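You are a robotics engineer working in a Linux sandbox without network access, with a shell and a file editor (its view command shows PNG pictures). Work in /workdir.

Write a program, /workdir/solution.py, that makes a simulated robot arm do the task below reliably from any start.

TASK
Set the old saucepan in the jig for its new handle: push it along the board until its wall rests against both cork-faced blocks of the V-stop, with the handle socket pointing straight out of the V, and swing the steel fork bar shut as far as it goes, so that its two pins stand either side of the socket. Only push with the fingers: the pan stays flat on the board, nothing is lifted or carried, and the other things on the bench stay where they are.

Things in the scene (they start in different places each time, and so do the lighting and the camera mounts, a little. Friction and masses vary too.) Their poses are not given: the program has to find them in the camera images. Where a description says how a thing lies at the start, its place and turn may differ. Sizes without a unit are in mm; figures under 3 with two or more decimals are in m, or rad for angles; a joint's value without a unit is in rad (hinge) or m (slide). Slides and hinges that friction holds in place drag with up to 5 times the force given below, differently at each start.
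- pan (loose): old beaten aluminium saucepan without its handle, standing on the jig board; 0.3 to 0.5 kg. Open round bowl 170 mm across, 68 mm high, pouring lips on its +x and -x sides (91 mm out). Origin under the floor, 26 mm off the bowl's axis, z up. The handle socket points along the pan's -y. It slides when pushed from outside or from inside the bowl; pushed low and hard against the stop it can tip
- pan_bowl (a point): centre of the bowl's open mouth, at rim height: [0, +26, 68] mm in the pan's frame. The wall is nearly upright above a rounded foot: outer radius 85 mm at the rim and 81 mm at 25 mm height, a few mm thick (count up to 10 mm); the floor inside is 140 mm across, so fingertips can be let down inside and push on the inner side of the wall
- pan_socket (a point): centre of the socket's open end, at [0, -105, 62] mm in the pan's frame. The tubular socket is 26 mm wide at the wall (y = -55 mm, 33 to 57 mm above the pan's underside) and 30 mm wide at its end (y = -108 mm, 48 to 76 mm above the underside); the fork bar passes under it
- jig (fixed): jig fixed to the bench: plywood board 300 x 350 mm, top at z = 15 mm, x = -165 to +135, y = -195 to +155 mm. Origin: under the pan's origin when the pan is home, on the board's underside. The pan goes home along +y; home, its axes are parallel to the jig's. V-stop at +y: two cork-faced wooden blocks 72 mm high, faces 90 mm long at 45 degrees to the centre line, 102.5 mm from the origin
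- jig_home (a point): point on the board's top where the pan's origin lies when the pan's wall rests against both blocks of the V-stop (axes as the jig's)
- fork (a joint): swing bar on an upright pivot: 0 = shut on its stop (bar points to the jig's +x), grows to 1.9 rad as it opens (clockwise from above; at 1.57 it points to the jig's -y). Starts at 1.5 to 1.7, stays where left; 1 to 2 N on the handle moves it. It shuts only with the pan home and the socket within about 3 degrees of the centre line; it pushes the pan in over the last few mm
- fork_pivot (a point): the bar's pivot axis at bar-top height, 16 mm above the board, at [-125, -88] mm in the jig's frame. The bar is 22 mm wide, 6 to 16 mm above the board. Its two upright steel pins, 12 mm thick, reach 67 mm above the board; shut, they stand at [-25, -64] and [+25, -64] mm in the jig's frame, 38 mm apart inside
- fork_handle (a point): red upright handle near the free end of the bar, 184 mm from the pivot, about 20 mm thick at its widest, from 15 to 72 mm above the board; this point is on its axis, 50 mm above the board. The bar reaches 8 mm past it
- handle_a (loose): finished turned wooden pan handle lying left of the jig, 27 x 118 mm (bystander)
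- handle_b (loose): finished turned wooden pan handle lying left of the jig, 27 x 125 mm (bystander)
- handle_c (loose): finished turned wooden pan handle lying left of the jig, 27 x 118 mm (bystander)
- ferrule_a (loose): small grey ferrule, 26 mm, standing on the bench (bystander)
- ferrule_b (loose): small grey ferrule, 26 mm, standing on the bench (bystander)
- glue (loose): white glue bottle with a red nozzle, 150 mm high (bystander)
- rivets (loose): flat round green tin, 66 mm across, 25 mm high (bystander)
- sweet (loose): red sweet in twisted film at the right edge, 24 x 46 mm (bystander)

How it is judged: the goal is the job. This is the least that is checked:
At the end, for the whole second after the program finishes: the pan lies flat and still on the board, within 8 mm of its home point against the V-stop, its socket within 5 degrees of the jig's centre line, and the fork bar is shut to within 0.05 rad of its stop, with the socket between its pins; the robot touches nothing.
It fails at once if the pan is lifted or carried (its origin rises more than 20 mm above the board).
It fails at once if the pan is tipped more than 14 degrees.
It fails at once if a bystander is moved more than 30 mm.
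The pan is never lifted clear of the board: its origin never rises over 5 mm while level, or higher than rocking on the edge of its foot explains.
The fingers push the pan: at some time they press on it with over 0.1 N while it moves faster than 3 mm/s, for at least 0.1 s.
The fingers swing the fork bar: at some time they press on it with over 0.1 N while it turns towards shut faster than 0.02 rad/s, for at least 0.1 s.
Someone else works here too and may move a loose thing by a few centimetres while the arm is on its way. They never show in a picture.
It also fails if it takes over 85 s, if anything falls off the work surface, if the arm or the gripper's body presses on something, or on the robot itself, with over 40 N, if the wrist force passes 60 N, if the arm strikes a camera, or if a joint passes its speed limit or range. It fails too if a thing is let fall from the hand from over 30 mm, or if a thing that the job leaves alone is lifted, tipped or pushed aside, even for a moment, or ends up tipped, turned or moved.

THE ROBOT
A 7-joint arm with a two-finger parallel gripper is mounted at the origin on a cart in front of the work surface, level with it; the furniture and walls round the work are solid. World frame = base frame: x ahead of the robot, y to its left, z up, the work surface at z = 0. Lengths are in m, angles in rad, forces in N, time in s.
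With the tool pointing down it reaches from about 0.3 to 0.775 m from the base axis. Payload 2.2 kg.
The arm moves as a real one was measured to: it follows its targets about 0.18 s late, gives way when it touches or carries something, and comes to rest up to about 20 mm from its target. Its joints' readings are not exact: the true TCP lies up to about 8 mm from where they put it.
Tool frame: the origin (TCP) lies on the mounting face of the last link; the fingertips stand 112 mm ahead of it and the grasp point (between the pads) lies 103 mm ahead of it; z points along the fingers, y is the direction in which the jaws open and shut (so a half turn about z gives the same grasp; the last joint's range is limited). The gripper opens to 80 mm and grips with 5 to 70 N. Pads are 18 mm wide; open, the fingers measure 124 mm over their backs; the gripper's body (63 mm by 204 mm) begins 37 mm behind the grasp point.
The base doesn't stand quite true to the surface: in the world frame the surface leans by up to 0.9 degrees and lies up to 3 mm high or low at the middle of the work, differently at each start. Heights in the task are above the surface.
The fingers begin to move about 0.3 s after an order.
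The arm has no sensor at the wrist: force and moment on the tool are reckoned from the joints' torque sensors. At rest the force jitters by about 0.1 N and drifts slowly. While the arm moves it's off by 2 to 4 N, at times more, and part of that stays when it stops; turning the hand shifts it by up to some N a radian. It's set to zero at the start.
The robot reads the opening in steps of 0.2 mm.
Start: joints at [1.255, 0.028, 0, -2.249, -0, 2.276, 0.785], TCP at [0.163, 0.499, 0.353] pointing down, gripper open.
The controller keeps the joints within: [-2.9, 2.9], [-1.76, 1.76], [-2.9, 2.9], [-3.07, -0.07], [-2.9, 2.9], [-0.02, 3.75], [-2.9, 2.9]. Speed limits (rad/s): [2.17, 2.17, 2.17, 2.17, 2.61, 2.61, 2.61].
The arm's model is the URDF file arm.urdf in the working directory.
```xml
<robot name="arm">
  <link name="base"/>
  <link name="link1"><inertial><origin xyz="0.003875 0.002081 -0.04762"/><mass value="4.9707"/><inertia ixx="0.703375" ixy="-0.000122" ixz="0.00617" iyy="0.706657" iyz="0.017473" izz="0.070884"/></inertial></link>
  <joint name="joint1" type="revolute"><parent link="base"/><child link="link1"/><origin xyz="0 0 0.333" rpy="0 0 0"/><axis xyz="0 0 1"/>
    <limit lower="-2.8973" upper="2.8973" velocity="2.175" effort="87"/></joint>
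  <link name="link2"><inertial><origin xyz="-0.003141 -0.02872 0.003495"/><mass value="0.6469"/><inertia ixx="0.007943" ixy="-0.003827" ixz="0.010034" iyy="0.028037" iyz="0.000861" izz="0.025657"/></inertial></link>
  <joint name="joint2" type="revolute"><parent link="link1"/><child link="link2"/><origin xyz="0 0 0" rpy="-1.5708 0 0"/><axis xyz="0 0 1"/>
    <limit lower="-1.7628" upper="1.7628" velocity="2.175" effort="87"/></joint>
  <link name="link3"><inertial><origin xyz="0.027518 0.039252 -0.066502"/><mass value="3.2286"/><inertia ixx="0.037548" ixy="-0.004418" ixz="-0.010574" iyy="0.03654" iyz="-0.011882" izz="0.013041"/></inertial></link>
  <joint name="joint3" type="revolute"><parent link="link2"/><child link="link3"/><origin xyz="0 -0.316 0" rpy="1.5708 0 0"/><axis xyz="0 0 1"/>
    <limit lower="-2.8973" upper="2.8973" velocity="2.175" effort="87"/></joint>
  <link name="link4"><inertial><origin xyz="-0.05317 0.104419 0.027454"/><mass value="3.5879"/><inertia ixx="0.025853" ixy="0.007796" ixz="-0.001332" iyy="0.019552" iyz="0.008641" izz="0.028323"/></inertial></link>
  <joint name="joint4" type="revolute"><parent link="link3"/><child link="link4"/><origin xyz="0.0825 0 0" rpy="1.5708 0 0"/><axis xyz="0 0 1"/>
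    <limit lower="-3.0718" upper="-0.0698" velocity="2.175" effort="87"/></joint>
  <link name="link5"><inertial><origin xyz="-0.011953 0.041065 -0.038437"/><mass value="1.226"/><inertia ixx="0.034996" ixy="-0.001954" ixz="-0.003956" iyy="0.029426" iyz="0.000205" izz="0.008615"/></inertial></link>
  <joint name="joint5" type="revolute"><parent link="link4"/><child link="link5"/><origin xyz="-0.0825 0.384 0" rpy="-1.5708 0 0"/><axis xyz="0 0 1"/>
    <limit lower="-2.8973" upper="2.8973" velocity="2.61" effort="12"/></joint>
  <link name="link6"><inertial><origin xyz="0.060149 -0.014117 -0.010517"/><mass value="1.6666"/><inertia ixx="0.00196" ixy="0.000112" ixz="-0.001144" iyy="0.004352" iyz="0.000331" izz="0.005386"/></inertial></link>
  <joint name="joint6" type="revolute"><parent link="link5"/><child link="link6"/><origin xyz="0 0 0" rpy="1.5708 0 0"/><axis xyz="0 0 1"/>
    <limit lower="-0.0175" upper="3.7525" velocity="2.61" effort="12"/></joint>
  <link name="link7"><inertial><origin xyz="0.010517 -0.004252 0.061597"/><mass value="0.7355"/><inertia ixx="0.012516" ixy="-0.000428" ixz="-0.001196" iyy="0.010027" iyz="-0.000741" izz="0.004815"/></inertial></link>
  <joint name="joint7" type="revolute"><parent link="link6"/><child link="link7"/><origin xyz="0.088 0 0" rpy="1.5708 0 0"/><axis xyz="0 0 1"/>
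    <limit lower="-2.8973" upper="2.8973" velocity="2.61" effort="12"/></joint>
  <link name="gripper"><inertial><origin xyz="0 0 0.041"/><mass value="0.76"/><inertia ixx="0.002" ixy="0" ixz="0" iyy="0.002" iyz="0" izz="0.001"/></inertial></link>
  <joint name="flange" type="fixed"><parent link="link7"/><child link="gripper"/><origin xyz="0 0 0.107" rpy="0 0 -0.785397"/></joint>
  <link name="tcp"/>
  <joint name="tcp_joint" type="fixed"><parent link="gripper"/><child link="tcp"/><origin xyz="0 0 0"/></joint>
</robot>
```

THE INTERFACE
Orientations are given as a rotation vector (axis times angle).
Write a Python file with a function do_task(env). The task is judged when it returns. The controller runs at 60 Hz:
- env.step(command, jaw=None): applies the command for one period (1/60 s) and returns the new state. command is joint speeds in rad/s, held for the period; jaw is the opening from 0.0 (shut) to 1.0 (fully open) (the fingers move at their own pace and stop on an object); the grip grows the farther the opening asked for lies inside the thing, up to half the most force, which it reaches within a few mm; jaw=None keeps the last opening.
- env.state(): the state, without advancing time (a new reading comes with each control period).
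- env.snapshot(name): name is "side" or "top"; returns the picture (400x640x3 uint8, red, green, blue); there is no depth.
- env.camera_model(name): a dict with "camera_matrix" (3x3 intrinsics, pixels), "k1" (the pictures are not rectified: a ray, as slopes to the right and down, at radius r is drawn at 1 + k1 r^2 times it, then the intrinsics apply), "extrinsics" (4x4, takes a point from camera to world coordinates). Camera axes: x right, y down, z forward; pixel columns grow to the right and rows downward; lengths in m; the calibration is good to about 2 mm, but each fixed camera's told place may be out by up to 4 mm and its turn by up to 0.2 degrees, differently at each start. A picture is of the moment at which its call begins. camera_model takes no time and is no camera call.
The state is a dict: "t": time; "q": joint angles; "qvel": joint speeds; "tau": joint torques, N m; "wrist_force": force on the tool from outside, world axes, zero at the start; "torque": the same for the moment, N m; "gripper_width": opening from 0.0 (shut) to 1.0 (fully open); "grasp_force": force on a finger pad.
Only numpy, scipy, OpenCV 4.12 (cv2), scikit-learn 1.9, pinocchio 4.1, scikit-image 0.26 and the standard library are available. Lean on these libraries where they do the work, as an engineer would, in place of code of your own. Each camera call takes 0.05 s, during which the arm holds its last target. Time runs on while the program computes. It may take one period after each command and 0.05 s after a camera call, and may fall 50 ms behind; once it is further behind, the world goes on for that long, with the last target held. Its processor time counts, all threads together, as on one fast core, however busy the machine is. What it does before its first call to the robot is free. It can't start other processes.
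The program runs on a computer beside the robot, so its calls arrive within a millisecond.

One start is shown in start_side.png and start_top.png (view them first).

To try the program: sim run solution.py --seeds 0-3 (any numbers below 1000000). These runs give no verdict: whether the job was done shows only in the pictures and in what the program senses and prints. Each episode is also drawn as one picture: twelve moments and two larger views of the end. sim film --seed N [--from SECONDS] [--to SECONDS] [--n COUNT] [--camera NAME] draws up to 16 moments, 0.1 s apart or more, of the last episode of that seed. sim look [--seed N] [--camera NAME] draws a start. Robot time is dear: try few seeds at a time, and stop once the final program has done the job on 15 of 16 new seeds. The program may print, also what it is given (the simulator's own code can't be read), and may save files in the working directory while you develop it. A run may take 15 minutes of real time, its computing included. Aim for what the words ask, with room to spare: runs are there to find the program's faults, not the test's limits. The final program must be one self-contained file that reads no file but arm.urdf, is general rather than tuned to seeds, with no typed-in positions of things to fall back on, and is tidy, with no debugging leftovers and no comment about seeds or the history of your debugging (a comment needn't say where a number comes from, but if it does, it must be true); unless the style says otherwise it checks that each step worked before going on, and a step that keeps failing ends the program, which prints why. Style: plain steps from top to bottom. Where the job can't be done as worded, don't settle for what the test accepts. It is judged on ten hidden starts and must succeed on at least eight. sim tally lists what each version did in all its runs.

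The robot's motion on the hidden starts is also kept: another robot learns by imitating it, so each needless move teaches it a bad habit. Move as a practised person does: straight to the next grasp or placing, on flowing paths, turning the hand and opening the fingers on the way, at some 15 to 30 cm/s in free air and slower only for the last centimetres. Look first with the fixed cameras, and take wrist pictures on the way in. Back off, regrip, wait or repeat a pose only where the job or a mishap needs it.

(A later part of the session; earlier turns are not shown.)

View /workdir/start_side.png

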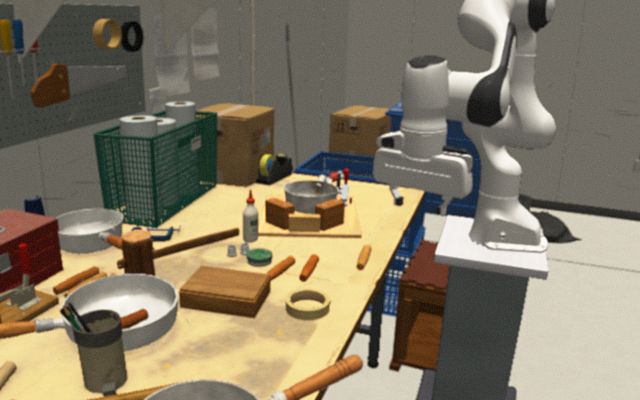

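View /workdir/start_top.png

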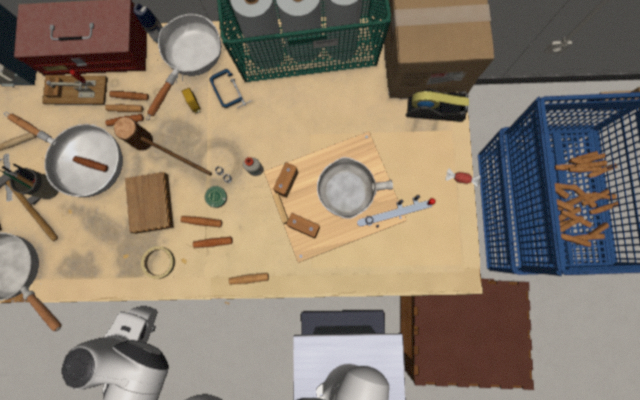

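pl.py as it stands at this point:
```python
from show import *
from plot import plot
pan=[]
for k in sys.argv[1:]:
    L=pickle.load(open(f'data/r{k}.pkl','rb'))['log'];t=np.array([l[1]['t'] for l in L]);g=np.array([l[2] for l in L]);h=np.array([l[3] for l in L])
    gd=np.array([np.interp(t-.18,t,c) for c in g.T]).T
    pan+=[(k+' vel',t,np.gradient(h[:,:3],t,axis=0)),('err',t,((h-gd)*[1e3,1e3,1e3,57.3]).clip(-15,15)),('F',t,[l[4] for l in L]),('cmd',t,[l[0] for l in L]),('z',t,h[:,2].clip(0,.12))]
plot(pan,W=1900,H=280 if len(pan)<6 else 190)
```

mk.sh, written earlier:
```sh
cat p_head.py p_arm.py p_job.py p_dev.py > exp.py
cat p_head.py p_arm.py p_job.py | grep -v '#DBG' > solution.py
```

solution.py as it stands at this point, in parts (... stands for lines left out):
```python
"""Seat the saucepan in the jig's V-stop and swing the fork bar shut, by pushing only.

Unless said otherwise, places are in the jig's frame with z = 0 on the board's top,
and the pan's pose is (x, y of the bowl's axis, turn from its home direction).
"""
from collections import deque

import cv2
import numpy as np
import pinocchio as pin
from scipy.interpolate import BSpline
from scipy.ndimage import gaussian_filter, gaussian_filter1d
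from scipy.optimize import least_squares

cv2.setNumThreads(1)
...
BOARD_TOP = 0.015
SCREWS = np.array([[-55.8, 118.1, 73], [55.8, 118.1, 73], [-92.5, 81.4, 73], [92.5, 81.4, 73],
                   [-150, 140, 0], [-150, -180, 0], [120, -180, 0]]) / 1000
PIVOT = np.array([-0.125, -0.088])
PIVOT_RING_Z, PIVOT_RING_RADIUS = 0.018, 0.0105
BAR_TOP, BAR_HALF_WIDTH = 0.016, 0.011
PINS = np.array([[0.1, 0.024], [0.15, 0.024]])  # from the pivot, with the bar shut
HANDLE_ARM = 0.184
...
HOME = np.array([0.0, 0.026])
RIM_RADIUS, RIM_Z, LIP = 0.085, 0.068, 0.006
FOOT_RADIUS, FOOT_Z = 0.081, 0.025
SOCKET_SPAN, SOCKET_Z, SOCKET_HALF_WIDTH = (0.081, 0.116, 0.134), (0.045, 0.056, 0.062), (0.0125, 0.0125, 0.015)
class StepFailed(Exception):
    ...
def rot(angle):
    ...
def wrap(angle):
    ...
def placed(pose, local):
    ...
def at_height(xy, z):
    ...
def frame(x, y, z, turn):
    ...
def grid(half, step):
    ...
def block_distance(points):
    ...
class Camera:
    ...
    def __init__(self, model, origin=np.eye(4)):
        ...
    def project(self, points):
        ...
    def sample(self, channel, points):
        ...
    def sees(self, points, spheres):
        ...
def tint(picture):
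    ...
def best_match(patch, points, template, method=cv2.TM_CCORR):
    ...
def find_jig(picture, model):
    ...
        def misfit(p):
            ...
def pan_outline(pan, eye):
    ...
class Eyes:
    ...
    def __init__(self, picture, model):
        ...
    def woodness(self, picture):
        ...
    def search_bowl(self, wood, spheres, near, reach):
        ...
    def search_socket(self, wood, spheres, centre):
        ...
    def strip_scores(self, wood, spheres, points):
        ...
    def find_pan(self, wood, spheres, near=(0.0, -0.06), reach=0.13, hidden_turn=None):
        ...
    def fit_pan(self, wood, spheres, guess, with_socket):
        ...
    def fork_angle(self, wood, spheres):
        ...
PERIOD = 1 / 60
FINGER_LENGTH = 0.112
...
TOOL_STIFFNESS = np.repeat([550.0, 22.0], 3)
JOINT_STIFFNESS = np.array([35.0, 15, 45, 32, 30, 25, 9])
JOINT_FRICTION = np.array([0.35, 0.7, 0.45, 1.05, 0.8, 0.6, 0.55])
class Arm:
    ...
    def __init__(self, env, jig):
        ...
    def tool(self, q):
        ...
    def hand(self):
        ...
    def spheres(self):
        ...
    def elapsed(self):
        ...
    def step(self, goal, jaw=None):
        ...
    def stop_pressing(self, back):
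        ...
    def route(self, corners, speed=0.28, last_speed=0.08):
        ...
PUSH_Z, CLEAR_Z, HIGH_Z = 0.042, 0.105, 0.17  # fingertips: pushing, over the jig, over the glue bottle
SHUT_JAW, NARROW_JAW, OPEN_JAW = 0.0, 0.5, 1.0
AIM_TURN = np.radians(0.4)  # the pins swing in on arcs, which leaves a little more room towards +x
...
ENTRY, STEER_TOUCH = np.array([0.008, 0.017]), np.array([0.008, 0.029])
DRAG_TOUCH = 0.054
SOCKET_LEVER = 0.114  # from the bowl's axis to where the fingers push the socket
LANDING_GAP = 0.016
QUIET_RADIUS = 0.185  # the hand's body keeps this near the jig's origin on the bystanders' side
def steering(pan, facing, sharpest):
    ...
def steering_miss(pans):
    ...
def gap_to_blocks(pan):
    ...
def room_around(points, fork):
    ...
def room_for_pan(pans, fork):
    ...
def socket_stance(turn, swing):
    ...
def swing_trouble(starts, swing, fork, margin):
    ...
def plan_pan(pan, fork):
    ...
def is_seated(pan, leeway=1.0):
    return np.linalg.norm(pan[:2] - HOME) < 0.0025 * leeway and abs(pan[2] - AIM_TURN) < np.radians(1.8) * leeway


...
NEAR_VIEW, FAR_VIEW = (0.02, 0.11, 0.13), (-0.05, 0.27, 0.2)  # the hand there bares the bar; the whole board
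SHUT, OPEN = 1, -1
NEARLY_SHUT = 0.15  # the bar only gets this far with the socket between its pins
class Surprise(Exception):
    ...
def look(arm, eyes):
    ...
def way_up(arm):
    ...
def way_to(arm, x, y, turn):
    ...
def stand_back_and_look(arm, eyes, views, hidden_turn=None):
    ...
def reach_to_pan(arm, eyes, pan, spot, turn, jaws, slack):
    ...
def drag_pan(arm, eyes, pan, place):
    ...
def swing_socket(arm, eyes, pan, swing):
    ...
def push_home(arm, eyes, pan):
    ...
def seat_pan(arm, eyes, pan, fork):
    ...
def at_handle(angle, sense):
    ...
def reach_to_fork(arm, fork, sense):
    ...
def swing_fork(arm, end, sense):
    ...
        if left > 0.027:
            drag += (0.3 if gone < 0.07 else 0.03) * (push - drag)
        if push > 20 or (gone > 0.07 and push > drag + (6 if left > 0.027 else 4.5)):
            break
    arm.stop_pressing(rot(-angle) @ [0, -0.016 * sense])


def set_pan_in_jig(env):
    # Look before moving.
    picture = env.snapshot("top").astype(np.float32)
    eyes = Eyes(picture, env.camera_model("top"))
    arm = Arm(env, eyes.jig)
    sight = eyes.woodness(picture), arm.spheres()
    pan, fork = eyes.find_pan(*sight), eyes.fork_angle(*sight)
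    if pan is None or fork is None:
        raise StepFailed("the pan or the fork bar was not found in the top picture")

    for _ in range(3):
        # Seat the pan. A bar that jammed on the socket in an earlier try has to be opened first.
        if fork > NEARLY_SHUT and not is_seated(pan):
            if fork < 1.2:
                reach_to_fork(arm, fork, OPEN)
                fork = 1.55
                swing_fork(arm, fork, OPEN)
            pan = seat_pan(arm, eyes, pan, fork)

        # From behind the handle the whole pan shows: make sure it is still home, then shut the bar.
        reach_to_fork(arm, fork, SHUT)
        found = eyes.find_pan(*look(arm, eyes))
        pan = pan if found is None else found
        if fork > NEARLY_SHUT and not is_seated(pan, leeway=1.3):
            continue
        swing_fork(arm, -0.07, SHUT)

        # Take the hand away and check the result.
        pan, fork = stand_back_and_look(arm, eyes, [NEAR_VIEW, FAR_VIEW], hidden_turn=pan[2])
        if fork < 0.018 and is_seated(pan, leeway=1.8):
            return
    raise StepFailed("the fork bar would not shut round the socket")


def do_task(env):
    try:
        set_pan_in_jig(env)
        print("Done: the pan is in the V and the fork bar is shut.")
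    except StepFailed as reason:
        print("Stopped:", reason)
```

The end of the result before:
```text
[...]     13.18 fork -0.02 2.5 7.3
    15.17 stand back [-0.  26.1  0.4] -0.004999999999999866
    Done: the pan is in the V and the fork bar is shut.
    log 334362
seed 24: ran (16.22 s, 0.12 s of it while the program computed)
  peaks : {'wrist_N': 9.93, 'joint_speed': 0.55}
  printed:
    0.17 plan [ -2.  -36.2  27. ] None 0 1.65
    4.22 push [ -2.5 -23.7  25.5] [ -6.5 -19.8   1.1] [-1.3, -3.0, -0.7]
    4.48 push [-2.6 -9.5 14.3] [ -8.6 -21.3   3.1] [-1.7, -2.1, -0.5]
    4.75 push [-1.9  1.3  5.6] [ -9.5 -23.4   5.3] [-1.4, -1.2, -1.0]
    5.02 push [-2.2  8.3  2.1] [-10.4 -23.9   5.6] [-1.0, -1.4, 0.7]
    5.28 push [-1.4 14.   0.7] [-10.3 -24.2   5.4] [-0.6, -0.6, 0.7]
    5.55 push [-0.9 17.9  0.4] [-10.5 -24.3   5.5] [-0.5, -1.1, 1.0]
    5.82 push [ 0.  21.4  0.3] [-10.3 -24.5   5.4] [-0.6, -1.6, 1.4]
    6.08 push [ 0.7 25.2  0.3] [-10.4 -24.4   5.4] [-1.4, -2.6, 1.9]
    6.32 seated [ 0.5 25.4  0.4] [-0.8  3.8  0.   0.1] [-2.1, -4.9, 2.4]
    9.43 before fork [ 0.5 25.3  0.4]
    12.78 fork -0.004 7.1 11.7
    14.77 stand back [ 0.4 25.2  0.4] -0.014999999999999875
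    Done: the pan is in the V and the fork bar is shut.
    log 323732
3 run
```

```bash
cd /workdir; python - <<'E'
def rep(s,a,b):
    assert a in s,a
    return s.replace(a,b)
s=open('p_job.py').read()
s=rep(s,"fork < 0.018 and is_seated(pan, leeway=1.8):\n            return\n","fork < 0.022 and is_seated(pan, leeway=1.6):\n            return pan, fork\n")
s=rep(s,"0.0025 * leeway","0.003 * leeway")
s=rep(s,'''        set_pan_in_jig(env)
        print("Done: the pan is in the V and the fork bar is shut.")''','''        pan, fork = set_pan_in_jig(env)
        print(f"Done: pan {1000 * np.linalg.norm(pan[:2] - HOME):.1f} mm from home, "
              f"socket at {np.degrees(pan[2]):.1f} degrees, fork bar at {fork:.3f} rad.")''')
open('p_job.py','w').write(s)
s=open('p_head.py').read()
s=rep(s,"by pushing only.\n\n","""by pushing only.

The steps (see set_pan_in_jig at the end):
1. Find the jig, the pan and the fork bar in the top picture.
2. If the pan is turned too far to steer, push its socket round, first sliding it clear if need be.
3. Push it into the V with both open fingers inside its wall, steering by the top camera.
4. Push the red handle round until the bar meets its stop, take the hand away and check.

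""")
open('p_head.py','w').write(s)
E
sh mk.sh; python pl.py 334362; sed -n '/^# -* planning/,$p' solution.py; grep -n -i -e dbg -e seed solution.py; awk 'length>120{print FILENAME": "FNR}' solution.py
```

View /workdir/z.png

```text
# ---------------------------------------------------------------- planning

PUSH_Z, CLEAR_Z, HIGH_Z = 0.042, 0.105, 0.17  # fingertips: pushing, over the jig, over the glue bottle
SHUT_JAW, NARROW_JAW, OPEN_JAW = 0.0, 0.5, 1.0
AIM_TURN = np.radians(0.4)  # the pins swing in on arcs, which leaves a little more room towards +x
# Places of the hand in the pan's frame. The beaten wall takes the open fingers a little off centre.
ENTRY, STEER_TOUCH = np.array([0.008, 0.017]), np.array([0.008, 0.029])
DRAG_TOUCH = 0.054
SOCKET_LEVER = 0.114  # from the bowl's axis to where the fingers push the socket
LANDING_GAP = 0.016
QUIET_RADIUS = 0.185  # the hand's body keeps this near the jig's origin on the bystanders' side


def steering(pan, facing, sharpest):
    """Heading (0 is +y) and turn per metre that bring the pan onto the centre line just before it is home."""
    x, left = pan[..., 0], HOME[1] - pan[..., 1]
    heading = np.clip(np.arctan(x / np.maximum((left - 0.014) / 2, 0.007)), facing - 0.8, facing + 0.8)
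    aim = AIM_TURN + np.clip(6 * (x - np.clip(x, -0.02, 0.02)), -0.2, 0.2)
    bend = (aim - pan[..., 2]) / np.maximum((left - 0.012) / 2, 0.007)
    return heading, np.clip(bend, -sharpest, sharpest)


def steering_miss(pans):
    """By how much (m) a gently steered push of each pan would graze a block or reach the V off line."""
    pans = np.array(pans)
    # The push needs a run-up, and a socket that the arm does not hide.
    miss = np.maximum(0, pans[:, 1] - HOME[1] + 0.04) + 0.1 * np.maximum(0, abs(pans[:, 2] - 0.05) - 0.8)
    graze = 0
    for _ in range(70):
        heading, bend = steering(pans, pans[:, 2], 12)
        pans += 0.003 * np.c_[-np.sin(heading), np.cos(heading), bend] * (pans[:, 1:2] < HOME[1] - 0.02)
        graze = np.maximum(graze, 0.007 - gap_to_blocks(pans))
    return miss + graze + 0.1 * np.maximum(0, abs(pans[:, 2]) - 0.06)


def gap_to_blocks(pan):
    return block_distance(pan) - block_distance(HOME)


def room_around(points, fork):
    """Distance from points to the nearest upright part of the jig: blocks, pins and handle."""
    room = block_distance(points)
    for post, radius in ((PINS[0], 0.006), (PINS[1], 0.006), ((HANDLE_ARM, 0), 0.01)):
        room = np.minimum(room, np.linalg.norm(points - placed([*PIVOT, -fork], post), axis=-1) - radius)
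    return room


def room_for_pan(pans, fork):
    """Distance from the pan to the jig's upright parts, to the open bar and to overhanging the board."""
    return np.minimum.reduce([room_around(pans[..., :2], fork) - RIM_RADIUS - LIP / 2,
                              room_around(placed(pans, (-0.009, -0.128)), fork) - 0.007,
                              room_around(placed(pans, (0.009, -0.128)), fork) - 0.007,
                              room_around(placed(pans, (0, -0.105)), fork) - 0.014,
                              pans[..., 0] + 0.034, 0.085 - pans[..., 0], pans[..., 1] + 0.15])


def socket_stance(turn, swing):
    """In the pan's frame: where the shut fingers land, where they touch the socket, and the hand's turn;
    then how far beyond the bowl's axis lies the point that the pan turns about.

    A finger's back pushes, or the fingers' sides where the last joint cannot turn far enough for that.
    """
    twist, half_thickness, beyond = (0, 0.02, 0.004) if turn < 1.25 else (-np.pi / 2, 0.009, 0.016)
    touch = np.array([-np.sign(swing) * (SOCKET_HALF_WIDTH[0] + half_thickness), -SOCKET_LEVER])
    return touch - [np.sign(swing) * LANDING_GAP, 0], touch, min(twist, 1.4 - turn), beyond


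def swing_trouble(starts, swing, fork, margin):
    """By how much (m) swinging the socket from each start would lack room or spoil the push home."""
    landing, touch, twist, beyond = socket_stance(starts[0, 2], swing)
    pivot = -beyond * touch / np.linalg.norm(touch)
    pans = at_height(placed(starts, pivot), starts[:, 2])[:, None] + np.linspace(0, [0, 0, swing], len(margin))
    pans[..., :2] = placed(pans, -pivot)
    hands = at_height(placed(pans, touch), pans[..., 2] + twist)
    hands[:, 0, :2] = placed(starts, landing)
    lacks = [margin - room_for_pan(pans, fork)]
    lacks += [0.023 - room_around(placed(hands, (x, 0)), fork) for x in (-0.01, 0.01)]
    for corner in (placed(hands, (x, y)) for x in (-0.1, 0.1) for y in (-0.03, 0.03)):
        lacks.append((np.linalg.norm(corner, axis=-1) - QUIET_RADIUS) * (corner[..., 1] > 0.07))
    ends = at_height(pans[:, -1, :2], wrap(pans[:, -1, 2]))
    miss = np.maximum(*(steering_miss(ends + [x, 0.008, 0]) for x in (-0.012, 0.012)))
    return np.maximum(0, lacks).max(2).sum(0) + miss


def plan_pan(pan, fork):
    """Cheapest way to ready the pan for the push home: (place to drag it to or None, swing of its socket or 0)."""
    if steering_miss([pan])[0] == 0:
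        return None, 0
    places = np.vstack([pan[:2], np.mgrid[-0.015:0.07:0.015, -0.115:-0.02:0.015].reshape(2, -1).T])
    starts = at_height(places, pan[2])
    drags = np.linalg.norm(places - pan[:2], axis=1)
    margin = np.minimum(0.012, room_for_pan(pan, fork) + np.linspace(0, 0.02, 20))
    cramp = np.maximum(0, margin - room_for_pan(np.linspace(pan, starts, len(margin), axis=1), fork)).max(1)
    drag_cost = (0.35 + drags + 50 * cramp) * (drags > 0)
    miss = np.maximum(*(steering_miss(starts + [x, 0.004, 0]) for x in (-0.008, 0.008)))
    swings, costs = [0], [drag_cost + 50 * miss]
    for end in np.radians([-30, -20, -10, 0, 10, 20]):
        for swing in (end - pan[2], end - pan[2] + 2 * np.pi * np.sign(pan[2])):
            if 0.3 < abs(swing) and abs(end - swing) < 3.3:
                trouble = swing_trouble(at_height(places, end - swing), swing, fork, margin)
                swings.append(swing)
                costs.append(drag_cost + 0.2 + 0.05 * abs(swing) + 0.1 * abs(end) + 50 * trouble)
    best, place = np.unravel_index(np.argmin(costs), np.shape(costs))
    return (places[place] if place else None), swings[best]


def is_seated(pan, leeway=1.0):
    return np.linalg.norm(pan[:2] - HOME) < 0.003 * leeway and abs(pan[2] - AIM_TURN) < np.radians(1.8) * leeway


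# ---------------------------------------------------------------- the job

NEAR_VIEW, FAR_VIEW = (0.02, 0.11, 0.13), (-0.05, 0.27, 0.2)  # the hand there bares the bar; the whole board
SHUT, OPEN = 1, -1
NEARLY_SHUT = 0.15  # the bar only gets this far with the socket between its pins


class Surprise(Exception):
    """The pan is not where the move in hand needs it."""


def look(arm, eyes):
    """A top picture as Eyes wants it, and the spheres that hide part of it."""
    spheres = arm.spheres()
    return eyes.woodness(arm.env.snapshot("top")), spheres


def way_up(arm):
    """Corners of a path that takes the fingers off their work and above the jig, if they are down."""
    _, _, z, turn = arm.goal
    if z > CLEAR_Z - 0.01:
        return []
    free = arm.goal[:2] + arm.release
    return ([[*free, z, turn]] if arm.release.any() else []) + [[*free, CLEAR_Z, turn]]


def way_to(arm, x, y, turn):
    """Corners of a path that goes over everything and lets the fingers down at x, y."""
    corners, back = way_up(arm), arm.goal[:2] - [x, y]
    if arm.goal[2] > HIGH_Z and np.linalg.norm(back) > 0.2:
        corners.append([*([x, y] + 0.09 * back / np.linalg.norm(back)), HIGH_Z, turn])
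    return corners + [[x, y, CLEAR_Z, turn], [x, y, PUSH_Z, turn]]


def stand_back_and_look(arm, eyes, views, hidden_turn=None):
    """Lift the hand to the first of `views` that lets the camera see the pan and the bar; returns both."""
    for view in views:
        for goal in arm.route(way_up(arm) + [[*view, arm.goal[3]]], last_speed=0.2):
            arm.step(goal)
        sight = look(arm, eyes)
        pan, fork = eyes.find_pan(*sight, hidden_turn=hidden_turn), eyes.fork_angle(*sight)
        if pan is not None and fork is not None:
            return pan, fork
    raise StepFailed("the pan or the fork bar cannot be seen")


def reach_to_pan(arm, eyes, pan, spot, turn, jaws, slack):
    """Let the fingers down at `spot` in the pan's frame, following the pan by eye by up to `slack`.

    `jaws` are the openings on the way and on arrival. Returns the pan's pose as last seen.
    """
    place, seen, next_look, free_force = placed(pan, spot), pan, 0, arm.force[2]
    wanted, easing, shift = np.zeros((3, 4))
    in_bowl = arm.goal[2] < PUSH_Z + 0.005 and max(np.linalg.norm(arm.goal[:2] - pan[:2]), np.linalg.norm(spot)) < 0.07
    for goal in arm.route([[*place, PUSH_Z, turn]] if in_bowl else way_to(arm, *place, turn)):
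        away = np.linalg.norm(goal[:2] - place)
        arriving = away < 0.02 and goal[2] < CLEAR_Z - 0.015
        easing += 0.15 * (wanted - easing)
        shift += 0.15 * (easing - shift)
        arm.step(goal + shift, jaws[1] if arriving else jaws[0])
        if not arriving:
            free_force = arm.force[2]
        elif arm.force[2] - free_force > 7:
            for lifted in arm.route(way_up(arm)):
                arm.step(lifted, jaws[0])
            raise Surprise
        if away < 0.16 and goal[2] > RIM_Z and arm.state["t"] > next_look:
            next_look = arm.state["t"] + 0.3
            found = eyes.find_pan(*look(arm, eyes), seen, 0.06, hidden_turn=seen[2])
            seen = seen if found is None else found
            wanted = np.array([*(placed(seen, spot) - place), 0, np.clip(wrap(seen[2] - pan[2]), -0.2, 0.2)])
            if np.linalg.norm(wanted[:2]) > slack:
                raise Surprise
    return seen


def drag_pan(arm, eyes, pan, place):
    """Slide the pan to `place` without turning it, pushing on the inside of its wall."""
    way = (place - pan[:2]) / np.linalg.norm(place - pan[:2])
    turn = (np.arctan2(-way[0], way[1]) + 2) % np.pi - 2
    reach_to_pan(arm, eyes, pan, rot(-pan[2]) @ way * 0.02, turn, (NARROW_JAW, NARROW_JAW), 0.01)
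    for goal in arm.route([[*(place + DRAG_TOUCH * way), PUSH_Z, turn]], 0.08):
        arm.step(goal)
    arm.release = -0.01 * way
    return np.append(place, pan[2])


def swing_socket(arm, eyes, pan, swing):
    """Turn the pan by pushing its socket round with the shut fingers. Returns its estimated pose."""
    end, sense = wrap(pan[2] + swing), np.sign(swing)
    landing, touch, twist, beyond = socket_stance(end - swing, swing)
    pan = reach_to_pan(arm, eyes, pan, landing, end - swing + twist, (SHUT_JAW, SHUT_JAW), 0.015)
    lever = np.linalg.norm(touch)
    about = wanted_about = placed(pan, -beyond * touch / lever)
    turn, speed, travel, next_look = end - swing, 0, 0, arm.state["t"] + 0.6
    while (end - turn) * sense > 0.005:
        # The hand circles the pan's turning point; the rim, when it shows, tells how that has drifted.
        if arm.state["t"] > next_look:
            next_look, hand = arm.state["t"] + 0.3, arm.hand()
            found = eyes.find_pan(*look(arm, eyes), about, 0.04, hidden_turn=hand[3] - twist)
            if found is not None:
                wanted_about = found[:2] + beyond * (found[:2] - hand[:2]) / lever
        dt = arm.elapsed()
        about = about + 8 * dt * (wanted_about - about)
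        spoke = arm.goal[:2] - about
        radius = np.linalg.norm(spoke)
        speed = min(speed + 0.4 * dt, 0.06 if travel < LANDING_GAP else 0.15, np.sqrt(0.07 * abs(end - turn)))
        travel += speed * dt
        spoke = rot(sense * speed * dt / radius) @ spoke * (1 + 2 * dt * ((lever + beyond) / radius - 1))
        turn += wrap(np.arctan2(spoke[1], spoke[0]) - np.arctan2(touch[1], touch[0]) - turn)
        facing = arm.goal[3] + sense * speed * dt / radius * (travel > LANDING_GAP)
        facing += 3 * dt * (turn + twist - facing) * (travel > LANDING_GAP)
        arm.step(np.array([*(about + spoke), PUSH_Z, facing]))
    arm.release = rot(end) @ [-0.008 * sense, 0]
    return np.append(arm.goal[:2] - rot(end) @ touch, end)


def push_home(arm, eyes, pan):
    """Push the pan into the V with both open fingers inside its wall, steering by eye. Returns its pose."""
    pan = reach_to_pan(arm, eyes, pan, ENTRY, pan[2], (NARROW_JAW, OPEN_JAW), 0.07)
    if steering_miss([pan])[0] > 0.015:
        raise Surprise
    offset = np.append(-STEER_TOUCH, pan[2] - arm.goal[3])  # the pan's pose in the hand's frame
    take_up, height = STEER_TOUCH[1] - ENTRY[1], PUSH_Z  # go straight on until both fingers touch
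    seen_at = arm.state["t"]
    next_look, motion, free_force = seen_at + 0.55, np.zeros(3), arm.force.copy()
    while True:
        if arm.state["t"] > next_look:
            next_look, hand = arm.state["t"] + 0.25, arm.hand()
            found = eyes.find_pan(*look(arm, eyes), placed(hand[[0, 1, 3]], offset), 0.03)
            if found is not None:
                offset = np.append((found[:2] - hand[:2]) @ rot(hand[3]), found[2] - hand[3])
                seen_at = arm.state["t"]
        facing = arm.goal[3]
        pan = np.append(placed(arm.goal[[0, 1, 3]], offset), facing + offset[2])
        left = HOME[1] - pan[1]
        if gap_to_blocks(pan) < -0.0025:  # aimed this far into the cork, the arm presses with a few newtons
            break
        if arm.state["t"] - seen_at > 1.2 or abs(facing) > 1.3 or np.linalg.norm(arm.force - free_force) > 15:
            arm.stop_pressing(rot(facing) @ [0, -0.014])
            raise Surprise
        dt, speed = arm.elapsed(), np.clip(1.5 * left, 0.014, 0.055)
        heading, bend = (facing, 0) if take_up > 0 else steering(pan, facing, 20)
        motion += min(1, 12 * dt) * (speed * np.array([-np.sin(heading), np.cos(heading), bend]) - motion)
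        take_up -= np.linalg.norm(motion[:2]) * dt
        facing += motion[2] * dt
        if arm.force[2] - free_force[2] > 1:  # do not bear down on the rim
            height = np.clip(arm.hand()[2], PUSH_Z, PUSH_Z + 0.004)
        arm.step(np.array([*(pan[:2] + motion[:2] * dt - rot(facing) @ offset[:2]), height, facing]), OPEN_JAW)
    # The arm is still catching up; the jaws, slower to answer, draw in off the wall just after it has.
    for tick in range(10):
        arm.step(arm.goal, NARROW_JAW if tick > 4 else OPEN_JAW)
    found = eyes.find_pan(*look(arm, eyes), HOME, 0.03)
    arm.stop_pressing(rot(facing) @ [0, -0.014])
    if found is None:
        raise Surprise
    return found


def seat_pan(arm, eyes, pan, fork):
    """Bring the pan against both blocks with its socket on the centre line."""
    for _ in range(5):
        try:
            place, swing = plan_pan(pan, fork)
            if place is not None:
                pan = drag_pan(arm, eyes, pan, place)
            if swing:
                pan = swing_socket(arm, eyes, pan, swing)
            pan = push_home(arm, eyes, pan)
        except Surprise:
            pan = eyes.find_pan(*look(arm, eyes))
            if pan is None:
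                pan, fork = stand_back_and_look(arm, eyes, [FAR_VIEW])
        if is_seated(pan):
            return pan
    raise StepFailed("the pan would not settle straight in the V")


def at_handle(angle, sense):
    """Hand pose whose finger sides touch the handle at bar angle `angle`; sense is SHUT or OPEN."""
    return np.array([*placed([*PIVOT, -angle], (HANDLE_ARM, -0.019 * sense)), PUSH_Z, -angle])


def reach_to_fork(arm, fork, sense):
    x, y, _, turn = at_handle(fork + 0.09 * sense, sense)
    for goal in arm.route(way_to(arm, x, y, turn)):
        arm.step(goal, SHUT_JAW)


def swing_fork(arm, end, sense):
    """Push the handle along its arc to the bar angle `end`, or until the bar stops."""
    start = angle = -arm.goal[3]
    speed, drag, free_force = 0, 0, arm.force.copy()
    while (angle - end) * sense > 0:
        dt, gone, left = arm.elapsed(), abs(angle - start) * HANDLE_ARM, abs(angle - end) * HANDLE_ARM
        # Slowly on meeting the handle, while the pins pass the socket, and at the stop.
        limit = np.interp(left, [0.017, 0.037, 0.11, 0.14], [0.025, 0.07, 0.075, 0.17])
        speed = min(speed + 0.4 * dt, limit, 0.07 if gone < 0.02 else limit)
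        angle -= sense * speed * dt / HANDLE_ARM
        arm.step(at_handle(angle, sense))
        # A quick rise over the hinge's own drag is the stop, or a jam if it comes early.
        push = (free_force - arm.force)[:2] @ rot(-angle) @ [0, sense]
        if left > 0.027:
            drag += (0.3 if gone < 0.07 else 0.03) * (push - drag)
        if push > 20 or (gone > 0.07 and push > drag + (6 if left > 0.027 else 4.5)):
            break
    arm.stop_pressing(rot(-angle) @ [0, -0.016 * sense])


def set_pan_in_jig(env):
    # Look before moving.
    picture = env.snapshot("top").astype(np.float32)
    eyes = Eyes(picture, env.camera_model("top"))
    arm = Arm(env, eyes.jig)
    sight = eyes.woodness(picture), arm.spheres()
    pan, fork = eyes.find_pan(*sight), eyes.fork_angle(*sight)
    if pan is None or fork is None:
        raise StepFailed("the pan or the fork bar was not found in the top picture")

    for _ in range(3):
        # Seat the pan. A bar that jammed on the socket in an earlier try has to be opened first.
        if fork > NEARLY_SHUT and not is_seated(pan):
            if fork < 1.2:
                reach_to_fork(arm, fork, OPEN)
                fork = 1.55
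                swing_fork(arm, fork, OPEN)
            pan = seat_pan(arm, eyes, pan, fork)

        # From behind the handle the whole pan shows: make sure it is still home, then shut the bar.
        reach_to_fork(arm, fork, SHUT)
        found = eyes.find_pan(*look(arm, eyes))
        pan = pan if found is None else found
        if fork > NEARLY_SHUT and not is_seated(pan, leeway=1.3):
            continue
        swing_fork(arm, -0.07, SHUT)

        # Take the hand away and check the result.
        pan, fork = stand_back_and_look(arm, eyes, [NEAR_VIEW, FAR_VIEW], hidden_turn=pan[2])
        if fork < 0.022 and is_seated(pan, leeway=1.6):
            return pan, fork
    raise StepFailed("the fork bar would not shut round the socket")


def do_task(env):
    try:
        pan, fork = set_pan_in_jig(env)
        print(f"Done: pan {1000 * np.linalg.norm(pan[:2] - HOME):.1f} mm from home, "
              f"socket at {np.degrees(pan[2]):.1f} degrees, fork bar at {fork:.3f} rad.")
    except StepFailed as reason:
        print("Stopped:", reason)
```

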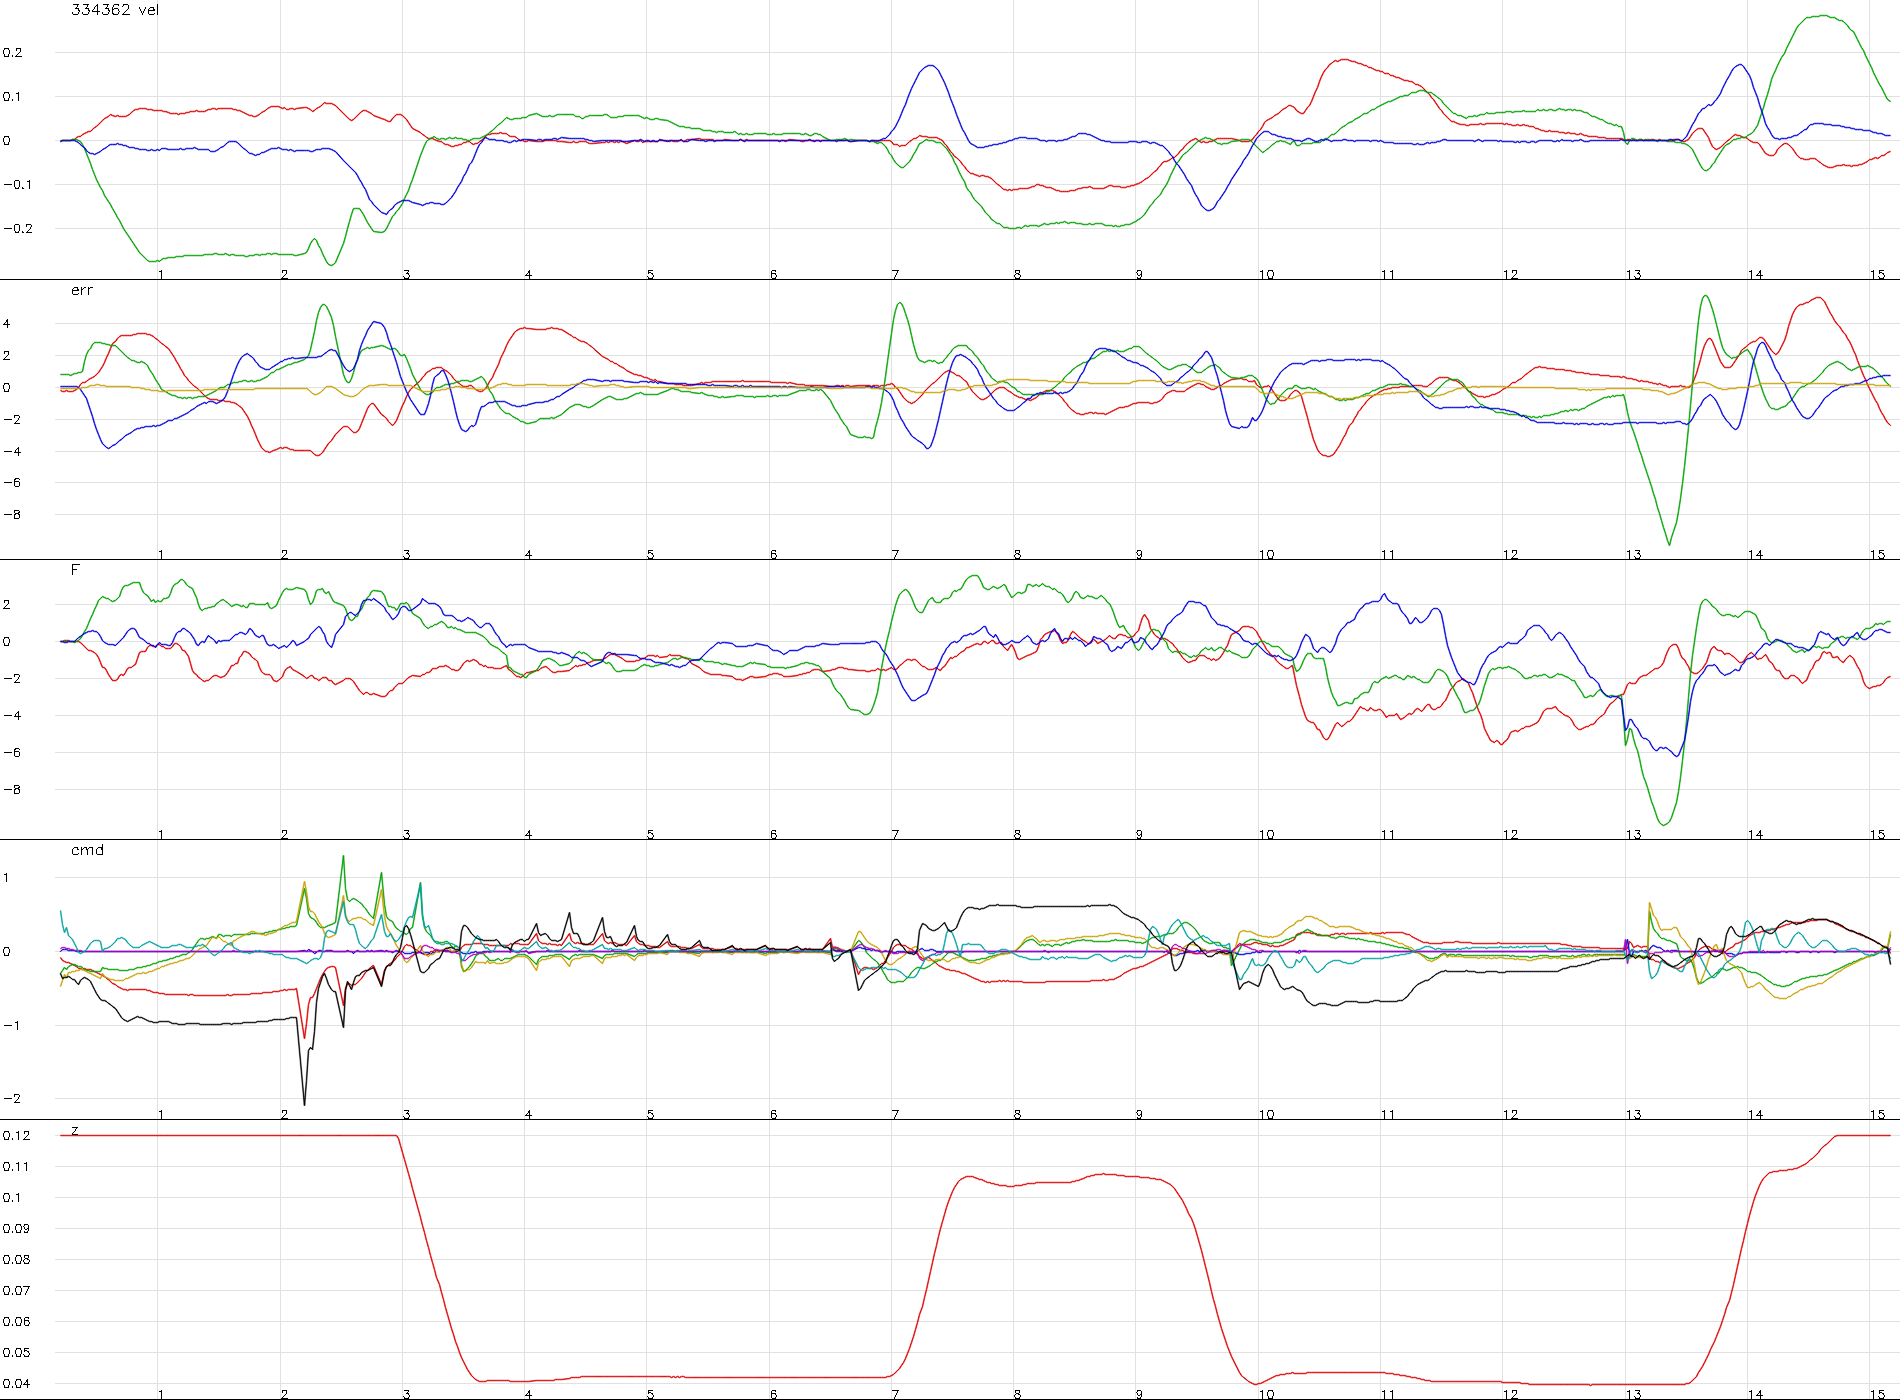

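```bash
cd /workdir; sed -i 's/  # the hand there bares the bar; the whole board//; s/^NEAR_VIEW, FAR_VIEW/# Places of the hand that show the top camera the bar, and the whole board.\n&/' p_job.py; sh mk.sh; sim run solution.py --seeds 1000-1007 | sed 's/(forces.*limit)//' | grep -v printed
```

```text
seed 1000: ran (16.66 s, 0.12 s of it while the program computed)
  peaks : {'wrist_N': 13.94, 'joint_speed': 0.48}
    Done: pan 0.5 mm from home, socket at 0.6 degrees, fork bar at 0.005 rad.
seed 1001: ran (17.06 s, 0.12 s of it while the program computed)
  peaks : {'wrist_N': 15.99, 'joint_speed': 0.35}
    Done: pan 0.2 mm from home, socket at 0.3 degrees, fork bar at -0.010 rad.
seed 1002: ran (16.81 s, 0.12 s of it while the program computed)
  peaks : {'wrist_N': 11.37, 'joint_speed': 0.32}
    Done: pan 0.4 mm from home, socket at 0.6 degrees, fork bar at 0.000 rad.
seed 1003: ran (18.24 s, 0.23 s of it while the program computed)
  peaks : {'wrist_N': 9.04, 'joint_speed': 0.36}
    Done: pan 0.1 mm from home, socket at 0.4 degrees, fork bar at -0.005 rad.
seed 1004: ran (16.75 s, 0.12 s of it while the program computed)
  peaks : {'wrist_N': 12.02, 'joint_speed': 0.3}
    Done: pan 0.3 mm from home, socket at 0.5 degrees, fork bar at 0.000 rad.
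seed 1005: ran (25.6 s, 0.22 s of it while the program computed)
  peaks : {'wrist_N': 9.79, 'joint_speed': 0.71}
    Done: pan 0.5 mm from home, socket at 0.5 degrees, fork bar at 0.000 rad.
seed 1006: ran (16.57 s, 0.12 s of it while the program computed)
  peaks : {'wrist_N': 9.35, 'joint_speed': 0.35}
    Done: pan 0.3 mm from home, socket at 0.4 degrees, fork bar at 0.000 rad.
seed 1007: ran (16.01 s, 0.12 s of it while the program computed)
  peaks : {'wrist_N': 10.57, 'joint_speed': 0.32}
    Done: pan 0.6 mm from home, socket at 0.6 degrees, fork bar at 0.000 rad.
seed 1000 drawn, picture: /workdir/pics/film_46_1000.png
seed 1001 drawn, picture: /workdir/pics/film_46_1001.png
seed 1002 drawn, picture: /workdir/pics/film_46_1002.png
seed 1003 drawn, picture: /workdir/pics/film_46_1003.png
seed 1004 drawn, picture: /workdir/pics/film_46_1004.png
seed 1005 drawn, picture: /workdir/pics/film_46_1005.png
seed 1006 drawn, picture: /workdir/pics/film_46_1006.png
seed 1007 drawn, picture: /workdir/pics/film_46_1007.png
8 run
```

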